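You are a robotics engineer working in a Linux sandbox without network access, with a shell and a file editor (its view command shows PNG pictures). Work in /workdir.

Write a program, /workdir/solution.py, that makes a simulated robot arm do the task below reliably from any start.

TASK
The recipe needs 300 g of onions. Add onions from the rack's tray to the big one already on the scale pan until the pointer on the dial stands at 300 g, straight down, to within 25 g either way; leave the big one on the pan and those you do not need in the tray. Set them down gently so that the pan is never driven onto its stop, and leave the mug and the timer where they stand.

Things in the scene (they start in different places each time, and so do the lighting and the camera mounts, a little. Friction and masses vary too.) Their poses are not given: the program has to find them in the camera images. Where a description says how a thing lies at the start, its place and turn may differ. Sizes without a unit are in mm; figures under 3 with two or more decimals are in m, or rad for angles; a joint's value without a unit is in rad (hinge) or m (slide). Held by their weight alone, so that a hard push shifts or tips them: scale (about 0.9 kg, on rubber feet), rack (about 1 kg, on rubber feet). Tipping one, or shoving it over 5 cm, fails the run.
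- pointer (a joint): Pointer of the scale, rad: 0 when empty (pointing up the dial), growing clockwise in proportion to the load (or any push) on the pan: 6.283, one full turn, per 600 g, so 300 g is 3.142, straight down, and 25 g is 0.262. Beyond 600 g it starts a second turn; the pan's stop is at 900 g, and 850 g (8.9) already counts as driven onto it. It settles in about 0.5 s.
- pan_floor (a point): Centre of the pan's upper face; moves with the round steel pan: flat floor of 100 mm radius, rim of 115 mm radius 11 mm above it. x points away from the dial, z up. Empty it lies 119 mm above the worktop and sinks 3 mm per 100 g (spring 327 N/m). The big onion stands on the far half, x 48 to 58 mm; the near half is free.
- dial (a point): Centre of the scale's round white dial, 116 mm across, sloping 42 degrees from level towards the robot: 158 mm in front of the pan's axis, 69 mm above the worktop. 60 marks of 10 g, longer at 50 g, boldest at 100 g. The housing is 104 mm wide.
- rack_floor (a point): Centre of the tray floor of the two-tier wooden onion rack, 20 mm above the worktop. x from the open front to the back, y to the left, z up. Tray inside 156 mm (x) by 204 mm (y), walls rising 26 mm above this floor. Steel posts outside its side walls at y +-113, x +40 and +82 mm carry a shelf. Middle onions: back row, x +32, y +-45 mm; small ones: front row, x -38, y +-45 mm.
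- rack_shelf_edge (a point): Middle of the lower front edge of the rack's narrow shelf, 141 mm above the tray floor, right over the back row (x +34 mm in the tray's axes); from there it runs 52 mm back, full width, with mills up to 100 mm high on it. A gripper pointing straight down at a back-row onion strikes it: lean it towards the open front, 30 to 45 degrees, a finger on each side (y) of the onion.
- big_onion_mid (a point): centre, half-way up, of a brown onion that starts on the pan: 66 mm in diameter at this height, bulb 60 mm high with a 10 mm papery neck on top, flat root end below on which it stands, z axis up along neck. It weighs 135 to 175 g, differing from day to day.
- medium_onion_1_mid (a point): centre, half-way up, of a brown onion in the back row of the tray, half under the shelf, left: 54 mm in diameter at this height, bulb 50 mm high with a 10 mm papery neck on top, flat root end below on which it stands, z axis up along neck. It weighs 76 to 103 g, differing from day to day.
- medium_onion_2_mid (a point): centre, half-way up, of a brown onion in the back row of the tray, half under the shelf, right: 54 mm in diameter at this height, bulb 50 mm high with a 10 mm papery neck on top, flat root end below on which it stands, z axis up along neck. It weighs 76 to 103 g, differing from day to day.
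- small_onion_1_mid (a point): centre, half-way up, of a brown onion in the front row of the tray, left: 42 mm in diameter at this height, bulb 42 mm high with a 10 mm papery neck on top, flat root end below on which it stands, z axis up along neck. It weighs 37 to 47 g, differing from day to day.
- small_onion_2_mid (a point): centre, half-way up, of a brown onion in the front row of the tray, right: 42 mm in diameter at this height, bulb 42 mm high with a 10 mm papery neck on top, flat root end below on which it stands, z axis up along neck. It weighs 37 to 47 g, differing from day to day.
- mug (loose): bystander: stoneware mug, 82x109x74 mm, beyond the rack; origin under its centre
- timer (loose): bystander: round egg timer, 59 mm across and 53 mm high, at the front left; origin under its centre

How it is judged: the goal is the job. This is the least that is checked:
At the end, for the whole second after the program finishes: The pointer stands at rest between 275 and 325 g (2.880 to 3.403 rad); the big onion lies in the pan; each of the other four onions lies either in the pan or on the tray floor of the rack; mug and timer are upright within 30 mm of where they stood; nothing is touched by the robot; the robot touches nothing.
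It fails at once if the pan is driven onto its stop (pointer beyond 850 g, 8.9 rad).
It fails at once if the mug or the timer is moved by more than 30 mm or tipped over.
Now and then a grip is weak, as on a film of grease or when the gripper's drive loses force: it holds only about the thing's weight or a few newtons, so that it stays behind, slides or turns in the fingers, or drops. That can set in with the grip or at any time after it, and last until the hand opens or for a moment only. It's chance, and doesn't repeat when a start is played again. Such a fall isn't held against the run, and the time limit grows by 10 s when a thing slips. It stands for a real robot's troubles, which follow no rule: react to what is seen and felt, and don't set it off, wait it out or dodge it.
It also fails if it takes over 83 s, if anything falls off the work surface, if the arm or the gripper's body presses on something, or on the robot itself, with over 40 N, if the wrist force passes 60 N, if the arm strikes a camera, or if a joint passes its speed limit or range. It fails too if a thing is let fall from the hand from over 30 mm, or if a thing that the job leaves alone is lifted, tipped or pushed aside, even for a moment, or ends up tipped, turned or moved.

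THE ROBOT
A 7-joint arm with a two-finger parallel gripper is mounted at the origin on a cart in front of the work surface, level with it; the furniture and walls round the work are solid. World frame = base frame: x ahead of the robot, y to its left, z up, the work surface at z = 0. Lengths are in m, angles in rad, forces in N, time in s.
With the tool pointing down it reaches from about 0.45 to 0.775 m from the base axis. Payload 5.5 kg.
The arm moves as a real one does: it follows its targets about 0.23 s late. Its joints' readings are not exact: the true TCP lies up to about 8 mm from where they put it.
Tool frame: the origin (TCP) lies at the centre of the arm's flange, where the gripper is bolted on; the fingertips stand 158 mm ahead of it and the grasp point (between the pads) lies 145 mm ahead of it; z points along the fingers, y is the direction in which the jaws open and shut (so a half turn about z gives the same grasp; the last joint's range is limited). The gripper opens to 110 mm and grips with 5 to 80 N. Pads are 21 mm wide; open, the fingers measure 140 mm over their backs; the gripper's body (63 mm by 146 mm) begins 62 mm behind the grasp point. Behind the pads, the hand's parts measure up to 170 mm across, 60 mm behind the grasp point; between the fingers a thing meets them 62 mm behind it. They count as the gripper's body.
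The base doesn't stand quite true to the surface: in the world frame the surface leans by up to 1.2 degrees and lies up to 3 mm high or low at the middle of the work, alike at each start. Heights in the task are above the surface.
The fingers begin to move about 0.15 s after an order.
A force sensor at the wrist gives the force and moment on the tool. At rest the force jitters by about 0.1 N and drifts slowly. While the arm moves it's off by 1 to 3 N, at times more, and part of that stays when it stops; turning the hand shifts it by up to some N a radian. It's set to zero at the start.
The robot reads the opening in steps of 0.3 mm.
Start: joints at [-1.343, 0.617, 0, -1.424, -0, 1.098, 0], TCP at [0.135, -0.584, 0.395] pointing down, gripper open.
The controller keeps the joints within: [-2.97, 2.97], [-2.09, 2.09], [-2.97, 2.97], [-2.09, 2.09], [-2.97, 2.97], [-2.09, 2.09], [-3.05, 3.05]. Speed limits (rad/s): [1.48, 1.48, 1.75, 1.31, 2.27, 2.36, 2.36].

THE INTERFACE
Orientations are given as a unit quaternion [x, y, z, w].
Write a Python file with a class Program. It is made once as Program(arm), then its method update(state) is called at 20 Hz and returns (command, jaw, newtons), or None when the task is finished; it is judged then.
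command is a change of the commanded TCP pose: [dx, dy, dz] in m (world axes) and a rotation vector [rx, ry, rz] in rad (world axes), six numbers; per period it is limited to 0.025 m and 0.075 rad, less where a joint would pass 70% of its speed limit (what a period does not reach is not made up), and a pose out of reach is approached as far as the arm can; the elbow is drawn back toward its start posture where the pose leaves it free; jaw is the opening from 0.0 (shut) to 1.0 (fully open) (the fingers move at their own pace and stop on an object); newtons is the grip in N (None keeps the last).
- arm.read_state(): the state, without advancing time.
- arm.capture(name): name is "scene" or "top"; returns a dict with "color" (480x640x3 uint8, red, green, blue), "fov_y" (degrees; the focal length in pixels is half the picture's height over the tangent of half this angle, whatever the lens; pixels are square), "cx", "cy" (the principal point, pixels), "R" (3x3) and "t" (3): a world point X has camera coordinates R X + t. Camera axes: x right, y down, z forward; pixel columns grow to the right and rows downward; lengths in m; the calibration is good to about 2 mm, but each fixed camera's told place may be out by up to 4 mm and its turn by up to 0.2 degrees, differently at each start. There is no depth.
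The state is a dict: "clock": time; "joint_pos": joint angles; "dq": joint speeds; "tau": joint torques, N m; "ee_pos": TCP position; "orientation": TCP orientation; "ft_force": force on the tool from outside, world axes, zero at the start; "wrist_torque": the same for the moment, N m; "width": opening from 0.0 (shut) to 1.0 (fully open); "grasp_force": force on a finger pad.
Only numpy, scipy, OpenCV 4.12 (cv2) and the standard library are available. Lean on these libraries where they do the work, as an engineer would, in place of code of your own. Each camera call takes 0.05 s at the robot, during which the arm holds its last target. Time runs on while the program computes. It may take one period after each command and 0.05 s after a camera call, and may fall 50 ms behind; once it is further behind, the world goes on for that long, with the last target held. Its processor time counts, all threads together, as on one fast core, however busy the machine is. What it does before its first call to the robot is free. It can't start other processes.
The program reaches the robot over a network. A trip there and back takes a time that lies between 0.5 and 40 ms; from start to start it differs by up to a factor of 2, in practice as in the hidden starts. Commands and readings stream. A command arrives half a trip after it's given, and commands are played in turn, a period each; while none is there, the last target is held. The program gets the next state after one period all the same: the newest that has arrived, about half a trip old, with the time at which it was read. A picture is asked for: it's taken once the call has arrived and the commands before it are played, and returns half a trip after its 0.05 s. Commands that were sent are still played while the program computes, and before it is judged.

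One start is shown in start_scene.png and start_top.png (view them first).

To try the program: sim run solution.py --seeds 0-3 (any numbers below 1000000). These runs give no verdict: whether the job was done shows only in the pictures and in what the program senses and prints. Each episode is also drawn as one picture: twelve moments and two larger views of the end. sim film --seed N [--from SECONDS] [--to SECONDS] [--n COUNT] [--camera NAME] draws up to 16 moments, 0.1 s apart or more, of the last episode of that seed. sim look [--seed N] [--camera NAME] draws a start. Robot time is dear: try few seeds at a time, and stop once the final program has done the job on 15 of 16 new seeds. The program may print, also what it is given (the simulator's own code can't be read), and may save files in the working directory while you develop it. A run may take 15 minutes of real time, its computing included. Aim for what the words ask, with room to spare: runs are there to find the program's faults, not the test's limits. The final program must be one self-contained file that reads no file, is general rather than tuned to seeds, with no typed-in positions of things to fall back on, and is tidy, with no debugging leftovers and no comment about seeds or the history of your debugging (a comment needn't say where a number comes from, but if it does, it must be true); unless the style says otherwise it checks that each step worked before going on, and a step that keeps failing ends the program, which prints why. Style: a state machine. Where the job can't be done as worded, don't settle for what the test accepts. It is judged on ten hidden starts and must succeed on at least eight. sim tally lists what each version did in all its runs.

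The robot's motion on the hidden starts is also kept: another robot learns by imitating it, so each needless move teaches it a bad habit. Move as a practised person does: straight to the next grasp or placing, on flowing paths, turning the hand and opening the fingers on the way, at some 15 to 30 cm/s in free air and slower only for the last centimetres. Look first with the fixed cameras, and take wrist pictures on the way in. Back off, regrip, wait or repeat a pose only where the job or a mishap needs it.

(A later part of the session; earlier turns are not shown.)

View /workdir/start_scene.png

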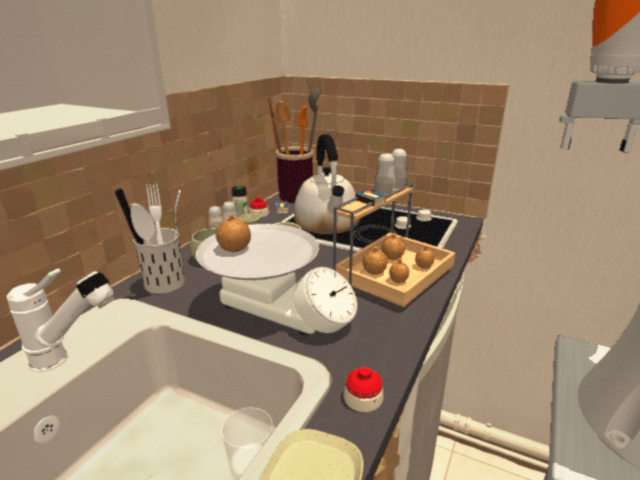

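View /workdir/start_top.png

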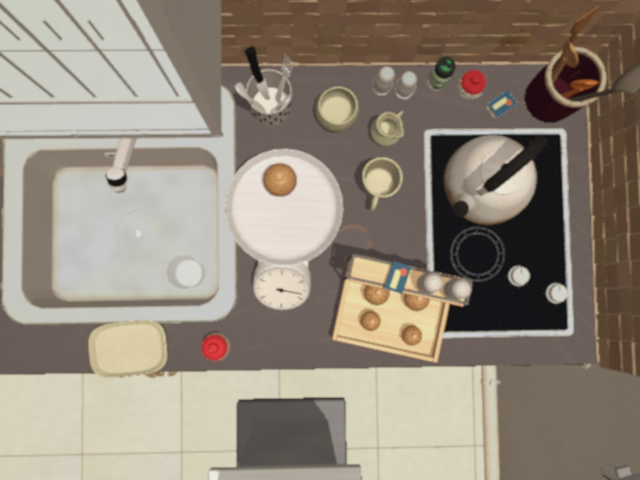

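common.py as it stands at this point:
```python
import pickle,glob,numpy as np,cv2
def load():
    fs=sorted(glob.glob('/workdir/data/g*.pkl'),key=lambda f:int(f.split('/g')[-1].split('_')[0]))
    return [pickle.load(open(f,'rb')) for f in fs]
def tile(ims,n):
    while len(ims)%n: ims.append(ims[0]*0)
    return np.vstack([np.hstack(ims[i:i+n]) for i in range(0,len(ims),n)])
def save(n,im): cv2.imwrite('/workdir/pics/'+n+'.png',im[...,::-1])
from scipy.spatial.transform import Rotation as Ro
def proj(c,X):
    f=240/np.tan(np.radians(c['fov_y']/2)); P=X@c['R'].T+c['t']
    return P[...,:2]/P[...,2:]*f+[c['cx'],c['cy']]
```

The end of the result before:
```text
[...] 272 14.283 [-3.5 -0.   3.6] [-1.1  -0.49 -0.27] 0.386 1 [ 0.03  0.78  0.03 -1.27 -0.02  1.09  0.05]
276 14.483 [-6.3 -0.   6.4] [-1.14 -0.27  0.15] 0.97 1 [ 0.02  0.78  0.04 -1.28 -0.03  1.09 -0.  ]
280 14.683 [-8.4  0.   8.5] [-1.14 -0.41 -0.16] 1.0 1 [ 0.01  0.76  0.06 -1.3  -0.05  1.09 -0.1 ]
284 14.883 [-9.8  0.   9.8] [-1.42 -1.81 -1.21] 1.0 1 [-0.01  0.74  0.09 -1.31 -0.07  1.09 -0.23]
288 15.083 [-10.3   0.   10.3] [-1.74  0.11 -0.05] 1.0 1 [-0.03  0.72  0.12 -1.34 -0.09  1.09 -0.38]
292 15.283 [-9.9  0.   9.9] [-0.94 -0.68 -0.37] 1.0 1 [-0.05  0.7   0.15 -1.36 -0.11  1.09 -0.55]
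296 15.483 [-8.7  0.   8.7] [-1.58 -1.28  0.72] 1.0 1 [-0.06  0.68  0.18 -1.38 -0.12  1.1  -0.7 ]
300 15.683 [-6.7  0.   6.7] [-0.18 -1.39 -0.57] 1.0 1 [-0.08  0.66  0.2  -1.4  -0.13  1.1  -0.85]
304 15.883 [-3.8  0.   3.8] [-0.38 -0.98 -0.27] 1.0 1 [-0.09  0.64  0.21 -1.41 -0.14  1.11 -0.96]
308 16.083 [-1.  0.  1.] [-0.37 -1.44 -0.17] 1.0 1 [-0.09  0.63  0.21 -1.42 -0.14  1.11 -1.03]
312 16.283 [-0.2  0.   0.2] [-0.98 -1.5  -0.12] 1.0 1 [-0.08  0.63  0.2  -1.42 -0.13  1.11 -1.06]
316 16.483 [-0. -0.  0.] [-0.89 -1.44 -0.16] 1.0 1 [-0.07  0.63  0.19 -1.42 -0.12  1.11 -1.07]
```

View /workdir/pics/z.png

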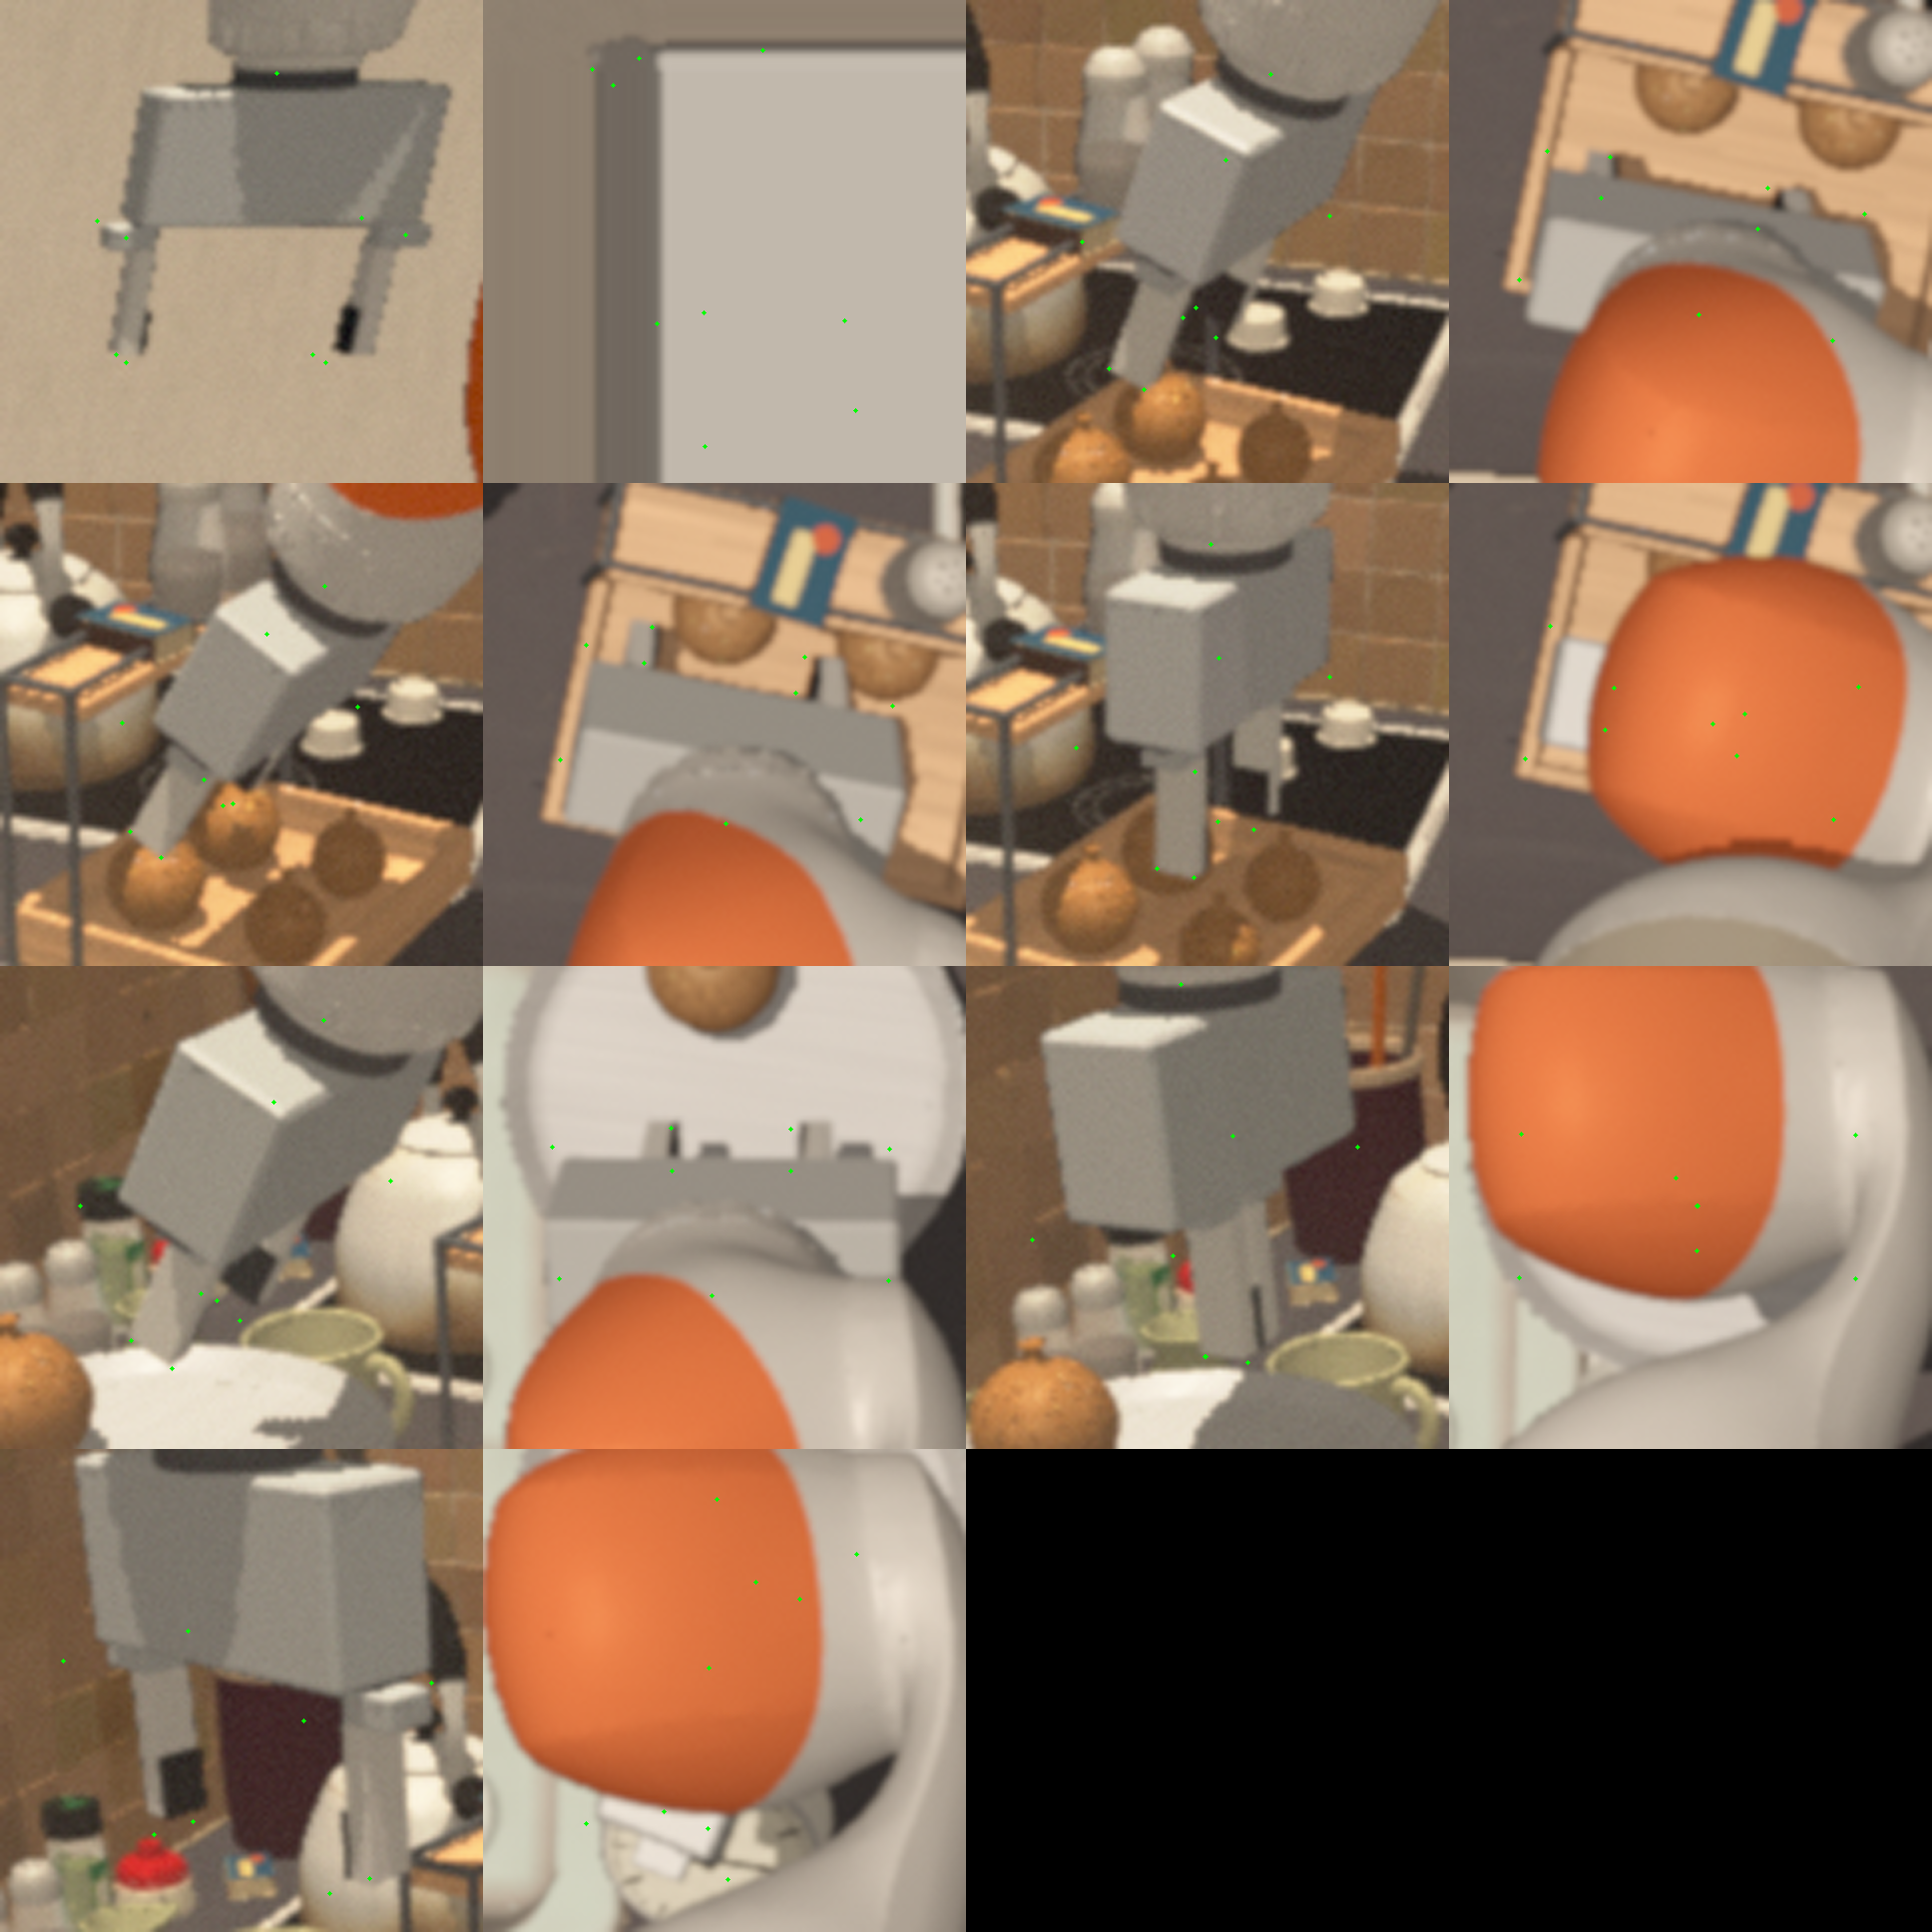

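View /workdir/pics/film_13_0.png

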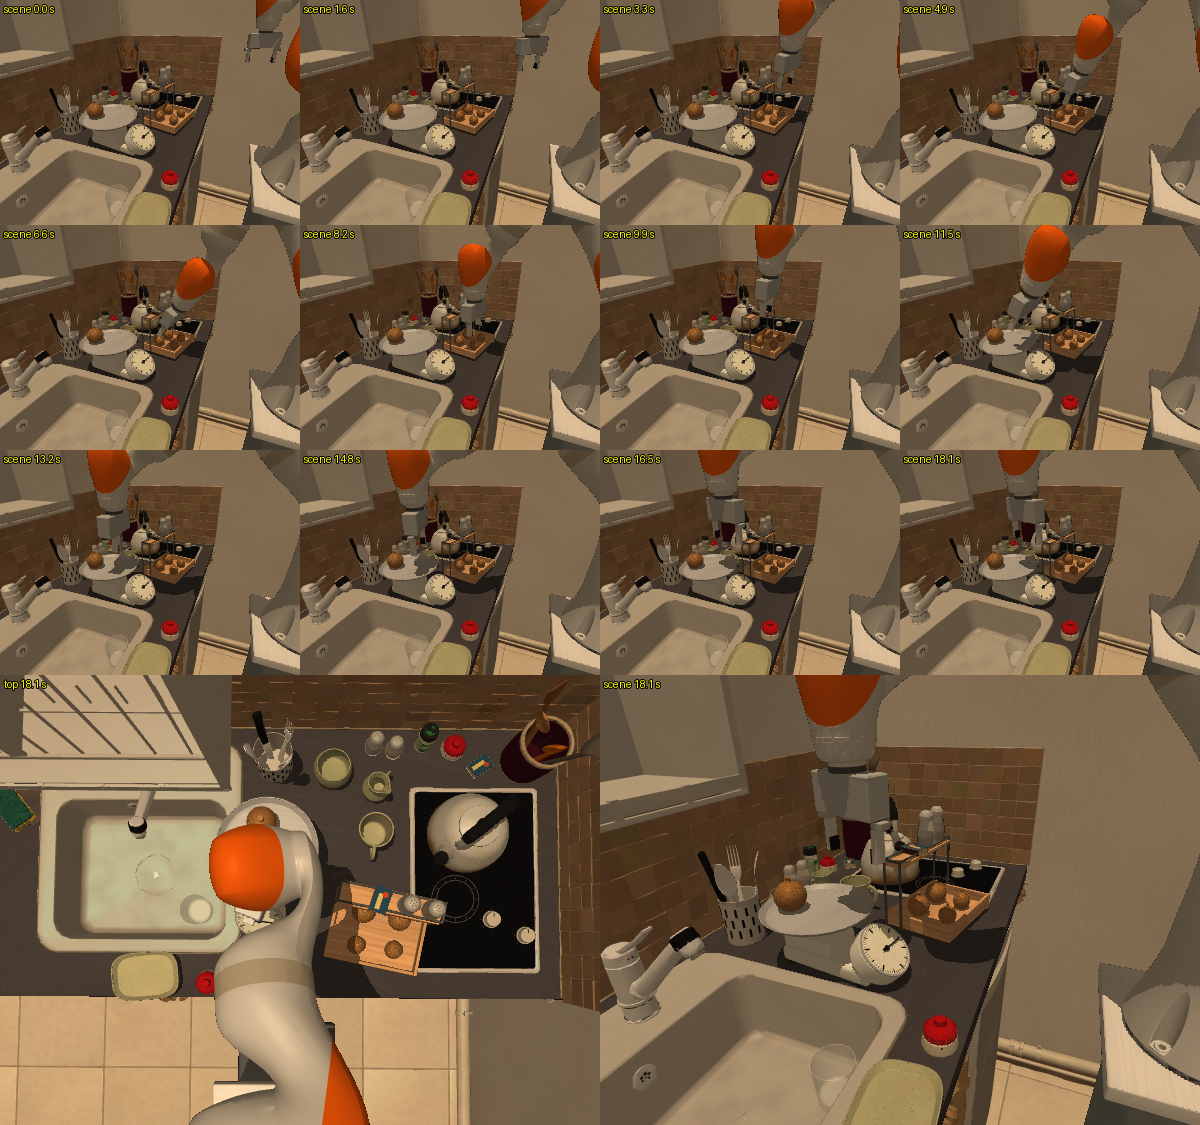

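```bash
cd /workdir; cat > vis.py <<'E'
import itertools
from dataclasses import dataclass

import cv2
import numpy as np
from scipy.interpolate import BSpline
from scipy.ndimage import map_coordinates
from scipy.spatial.transform import Rotation

cv2.setNumThreads(1)

PAN_HEIGHT, PAN_FLOOR_RADIUS, PAN_RADIUS, PAN_RIM = 0.119, 0.100, 0.115, 0.011
PAN_SINK = 3e-5
DIAL_RADIUS = 0.058
TRAY_FLOOR, TRAY_TOP, TRAY_BOTTOM = 0.020, 0.046, 0.014
TRAY_INSIDE, TRAY_WALL = np.array([0.078, 0.102]), 0.008


class Frame:
    def __init__(self, origin, rotation=np.eye(3)):
        self.origin, self.axes = np.asarray(origin, float), rotation

    @classmethod
    def upright(cls, x, y, z, yaw):
        return cls([x, y, z], Rotation.from_euler("z", yaw).as_matrix())

    @property
    def yaw(self):
        return np.arctan2(self.axes[1, 0], self.axes[0, 0])

    def world(self, points):
        return np.asarray(points) @ self.axes.T + self.origin

    def local(self, points):
        return (np.asarray(points) - self.origin) @ self.axes

    def __mul__(self, inner):
        return Frame(self.world(inner.origin), self.axes @ inner.axes)

DIAL = Frame([-0.158, 0, 0.069], Rotation.from_euler("y", -42, degrees=True).as_matrix())


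class View:
    def __init__(self, shot, shift=(0, 0)):
        self.color = shot["color"].astype(np.float32)
        self.camera = Frame(-shot["R"].T @ shot["t"], shot["R"].T)
        self.focal = self.color.shape[0] / 2 / np.tan(np.radians(shot["fov_y"]) / 2)
        self.centre = np.array([shot["cx"], shot["cy"]]) + shift

    def project(self, points):
        p = self.camera.local(points)
        return p[..., :2] / p[..., 2:] * self.focal + self.centre

    def at_height(self, pixel, z):
        ray = self.camera.axes @ np.append((pixel - self.centre) / self.focal, 1)
        return self.camera.origin + ray * (z - self.camera.origin[2]) / ray[2]

    def pixels(self, length, z):
        return self.focal * length / (self.camera.origin[2] - z)

    def grey(self):
        return cv2.cvtColor(self.color, cv2.COLOR_RGB2GRAY)

    def yellowness(self):
        return cv2.transform(self.color, np.array([[0.5, 0.5, -1]]))

    def redness(self):
        color = cv2.GaussianBlur(self.color, (0, 0), 0.8) + 4
        return np.log(color[..., 0] / color[..., 1])


def sample(image, pixels):
    return cv2.remap(image, pixels.astype(np.float32), None, cv2.INTER_LINEAR, borderMode=cv2.BORDER_REPLICATE)


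def circle(radius, z=0.0, count=60):
    a = np.linspace(0, 2 * np.pi, count, endpoint=False)
    return (np.column_stack([radius * np.cos(a), radius * np.sin(a), np.full(count, z)]),
            np.column_stack([-np.sin(a), np.cos(a), np.zeros(count)]))


def box_edges(low, high, eye, silhouette=False, spacing=0.006):
    corner = np.array([low, high], float)
    facing = np.array([eye < corner[0], eye > corner[1]])
    points, tangents = [], []
    for axis, i, j in itertools.product(range(3), (0, 1), (0, 1)):
        a, b = (axis + 1) % 3, (axis + 2) % 3
        faces = int(facing[i, a]) + int(facing[j, b])
        if faces == 1 or (faces == 2 and not silhouette):
            for along in np.arange(low[axis] + spacing / 2, high[axis], spacing):
                points.append(np.roll([along, corner[i, a], corner[j, b]], axis))
                tangents.append(np.eye(3)[axis])
    return np.array(points), np.array(tangents)


def fit_edges(outlines, place, guess, span, steps=7, contrast=12.0):
    """outlines: (view, image, points, tangents); place(params, view, points) -> pixels"""
    guess, span = np.array(guess, float), np.array(span, float)
    offsets = np.arange(-14, 14.01, 0.25)
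    profiles, slopes = [], []
    for view, image, points, tangents in outlines:
        pixels = place(guess, view, points)
        along = place(guess, view, points + 1e-3 * tangents) - pixels
        along /= np.linalg.norm(along, axis=1, keepdims=True)
        normal = along[:, ::-1] * [1, -1]
        line = pixels[:, None] + offsets[:, None] * normal[:, None]
        values = sum(sample(image, line + k * along[:, None]) for k in (-1, 0, 1)) / 3
        values = cv2.GaussianBlur(values, (0, 0), 2.0, sigmaY=0.01)
        rise = np.linalg.norm(np.atleast_3d(np.gradient(values, 0.25, axis=1)), axis=2)
        profiles.append(np.sqrt(rise / (rise + contrast) * rise / contrast / (1 + rise / contrast / 4)))
        slopes.append(np.column_stack([((place(guess + d, view, points) - pixels) * normal).sum(1) for d in np.diag(span)]))
    profiles, slopes = np.vstack(profiles), np.vstack(slopes)
    rows = np.arange(len(profiles))
    best, width = np.zeros(len(span)), 1.0
    for count in (steps, 5, 5, 5):
        trials = best + width * np.array(list(itertools.product(np.linspace(-1, 1, count), repeat=len(span))))
        index = np.rint((trials @ slopes.T - offsets[0]) * 4).astype(int).clip(0, len(offsets) - 1)
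        scores = profiles[rows, index].mean(1)
        best, width = trials[scores.argmax()], width * 2 / (count - 1)
    return guess + best * span, scores.max()


def ring_scores(image, radius, contrast, visible=None):
    gx, gy = (cv2.Sobel(image, -1, *d, scale=1 / 8) for d in ((1, 0), (0, 1)))
    visible = np.ones_like(image) if visible is None else visible
    weight = visible / np.hypot(np.hypot(gx, gy), contrast)
    y, x = np.mgrid[-int(radius) - 2:int(radius) + 3, -int(radius) - 2:int(radius) + 3]
    distance = np.hypot(x, y).clip(1)
    ring = np.clip(1.2 - abs(distance - radius), 0, 1)
    ring /= ring.sum()
    inward = cv2.filter2D(gx * weight, -1, -ring * x / distance) + cv2.filter2D(gy * weight, -1, -ring * y / distance)
    return inward / cv2.filter2D(visible, -1, ring).clip(0.4)


def peak(scores):
    _, value, _, pixel = cv2.minMaxLoc(scores)
    return np.array(pixel, float), value


def scale_outline(grams):
    rim, rim_along = circle(PAN_RADIUS, PAN_HEIGHT + PAN_RIM - grams * PAN_SINK, 90)
    dial, dial_along = circle(DIAL_RADIUS + .002, 0, 50)
    return np.vstack([rim, DIAL.world(dial)]), np.vstack([rim_along, dial_along @ DIAL.axes.T])


def on_table(p, view, points):
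    return view.project(Frame.upright(p[0], p[1], 0, p[2]).world(points))


def locate_scale(top):
    grey = top.grey()
    z = PAN_HEIGHT + PAN_RIM - 155 * PAN_SINK
    pixel, _ = peak(ring_scores(grey, top.pixels(PAN_RADIUS, z), 4.0))
    x, y, _ = top.at_height(pixel, z)
    face = DIAL.world(circle(0.9 * DIAL_RADIUS)[0])[None]
    yaw = max(np.radians(np.arange(-45, 46, 1.5)), key=lambda a: sample(grey, on_table([x, y, a], top, face)).mean())
    (x, y, yaw), score = fit_edges([(top, top.color, *scale_outline(155))], on_table, [x, y, yaw], [.006, .006, .1], 9)
    return Frame.upright(x, y, 0, yaw), score


def tray_outline(rack, view):
    half = TRAY_INSIDE + TRAY_WALL
    points, tangents = box_edges([*-half, TRAY_BOTTOM], [*half, TRAY_TOP], rack.local(view.camera.origin), True)
    return points, tangents


def locate_rack(top):
    wood = top.yellowness()
    cell = 0.004
    x, y = np.meshgrid(np.arange(0.25, 0.95, cell), np.arange(-0.6, 0.5, cell), indexing="ij")
    grid = np.dstack([x, y, np.full_like(x, TRAY_TOP)])
    plan = sample(wood, top.project(grid))
    patch = np.dstack([*np.mgrid[-42:43, -42:43] * cell, np.zeros((85, 85))])
    found = []
    for yaw in np.radians(np.arange(-60, 61, 4)):
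        p = Frame.upright(0, 0, 0, yaw).local(patch)
        out = (abs(p[..., :2]) - TRAY_INSIDE - TRAY_WALL).max(2)
        inside, around = (out < 0) & (out > -0.03), (out > 0) & (out < 0.02)
        (column, row), score = peak(cv2.filter2D(plan, -1, inside / inside.sum() - around / around.sum()))
        found.append((score, *grid[int(row), int(column), :2], yaw))
    pose = max(found)[1:]
    for span in ([.02, .012, .08], [.003, .003, .02]):
        points, tangents = tray_outline(Frame.upright(*pose[:2], 0, pose[2]), top)
        front = points[:, 0] < 0.02
        pose, score = fit_edges([(top, wood, points[front], tangents[front])], on_table, pose, span, 13)
    return Frame.upright(*pose[:2], 0, pose[2]), score
E
cat > t4.py <<'E'
from common import *
from vis import *
import time
D=load(); A=[];B=[];C=[]
def draw(v,pts,box,k=3):
    x0,y0,x1,y1=box
    im=cv2.resize(v.color[y0:y1,x0:x1].astype(np.uint8),None,fx=k,fy=k,interpolation=cv2.INTER_CUBIC)
    for u in v.project(pts): cv2.circle(im,tuple(np.round((u-[x0,y0]+.5)*k-.5).astype(int)),1,(0,255,0),-1)
    return im
for d in D:
    top,sc=View(d['top']),View(d['scene'])
    t=time.process_time(); S,s=locate_scale(top); Rk,r=locate_rack(top)
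    sh,q=fit_edges([(sc,sc.color,*scale_outline(155))],lambda p,v,P:v.project(S.world(P))+p,[0,0],[7,7],15)
    sc.centre=sc.centre+sh
    P,T=tray_outline(Rk,sc)
    dz,q2=fit_edges([(sc,sc.yellowness(),P,T)],lambda p,v,P:v.project(Rk.world(P)+[p[1],0,p[0]]),[0,0],[.012,.005],15)
    print(np.round([*S.origin[:2],S.yaw,s,*Rk.origin[:2],Rk.yaw,r,*sh,q,*dz*1e3,q2,time.process_time()-t],3))
    Rk.origin[2]=dz[0]
    A.append(draw(top,np.vstack([S.world(scale_outline(155)[0]),Rk.world(tray_outline(Rk,top)[0])]),(200,125,500,385),2))
    B.append(draw(sc,np.vstack([S.world(scale_outline(155)[0]),Rk.world(P)]),(160,200,480,370),2))
    g=np.linspace(.07,-.07,141); X,Y=np.meshgrid(g,g,indexing='ij')
    for v in (sc,top): C.append(cv2.resize(sample(v.color,v.project((S*DIAL).world(np.dstack([X,Y,X*0])))),None,fx=2,fy=2).astype(np.uint8))
save('tops',tile(A,3)); save('scenes',tile(B,3)); save('z',tile(C,6))
E
python3 -c "import numpy as np;np.set_printoptions(suppress=True,linewidth=200);exec(open('t4.py').read())"
```

View /workdir/pics/tops.png

View /workdir/pics/scenes.png

View /workdir/pics/z.png

```text
[ 0.697  0.03  -0.757  0.802  0.517 -0.224 -0.209  0.844  3.75  -0.375  0.886 -1.714  0.268  0.749  0.268]
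[ 0.659  0.012  0.052  0.977  0.529 -0.216 -0.366  0.912 -0.5   -0.875  1.013 -2.571  3.839  0.753  0.307]
[ 0.677  0.031 -0.785  0.866  0.557 -0.199 -0.544  0.866  1.625  2.5    0.824 -0.857  0.536  0.699  0.252]
[ 0.662 -0.016 -0.013  0.994  0.49  -0.229 -0.491  0.858 -1.    -0.875  1.131 -1.714  0.     0.698  0.355]
[ 0.708  0.034 -0.114  0.887  0.555 -0.194 -0.487  0.755 -1.75  -1.75   1.147  0.     0.357  0.722  0.314]
[ 0.704  0.039 -0.075  0.904  0.5   -0.196 -0.548  0.744 -2.25  -1.125  1.24   0.    -0.625  0.788  0.407]
[ 0.668 -0.003  0.042  0.986  0.477 -0.211 -0.349  0.706 -1.375 -1.5    1.172 -2.786  0.536  0.805  0.356]
[ 0.631  0.026  0.016  0.991  0.578 -0.209 -0.387  0.771 -1.875 -1.5    1.156  0.429 -1.339  0.556  0.311]
[ 0.696  0.041 -0.424  0.731  0.543 -0.205 -0.162  0.837  2.25   0.375  0.952 -2.571  2.857  0.732  0.376]
[ 0.705  0.026  0.017  1.038  0.513 -0.226 -0.114  0.869  3.625 -0.125  1.172 -3.429  3.393  0.796  0.291]
[ 0.713  0.031 -0.835  0.715  0.534 -0.229 -0.151  0.819  1.125 -1.5    0.816 -3.429  1.518  0.853  0.197]
[ 0.66   0.032 -0.685  0.8    0.488 -0.218 -0.506  0.889 -1.75  -0.25   0.841  1.286 -0.357  0.882  0.269]
```

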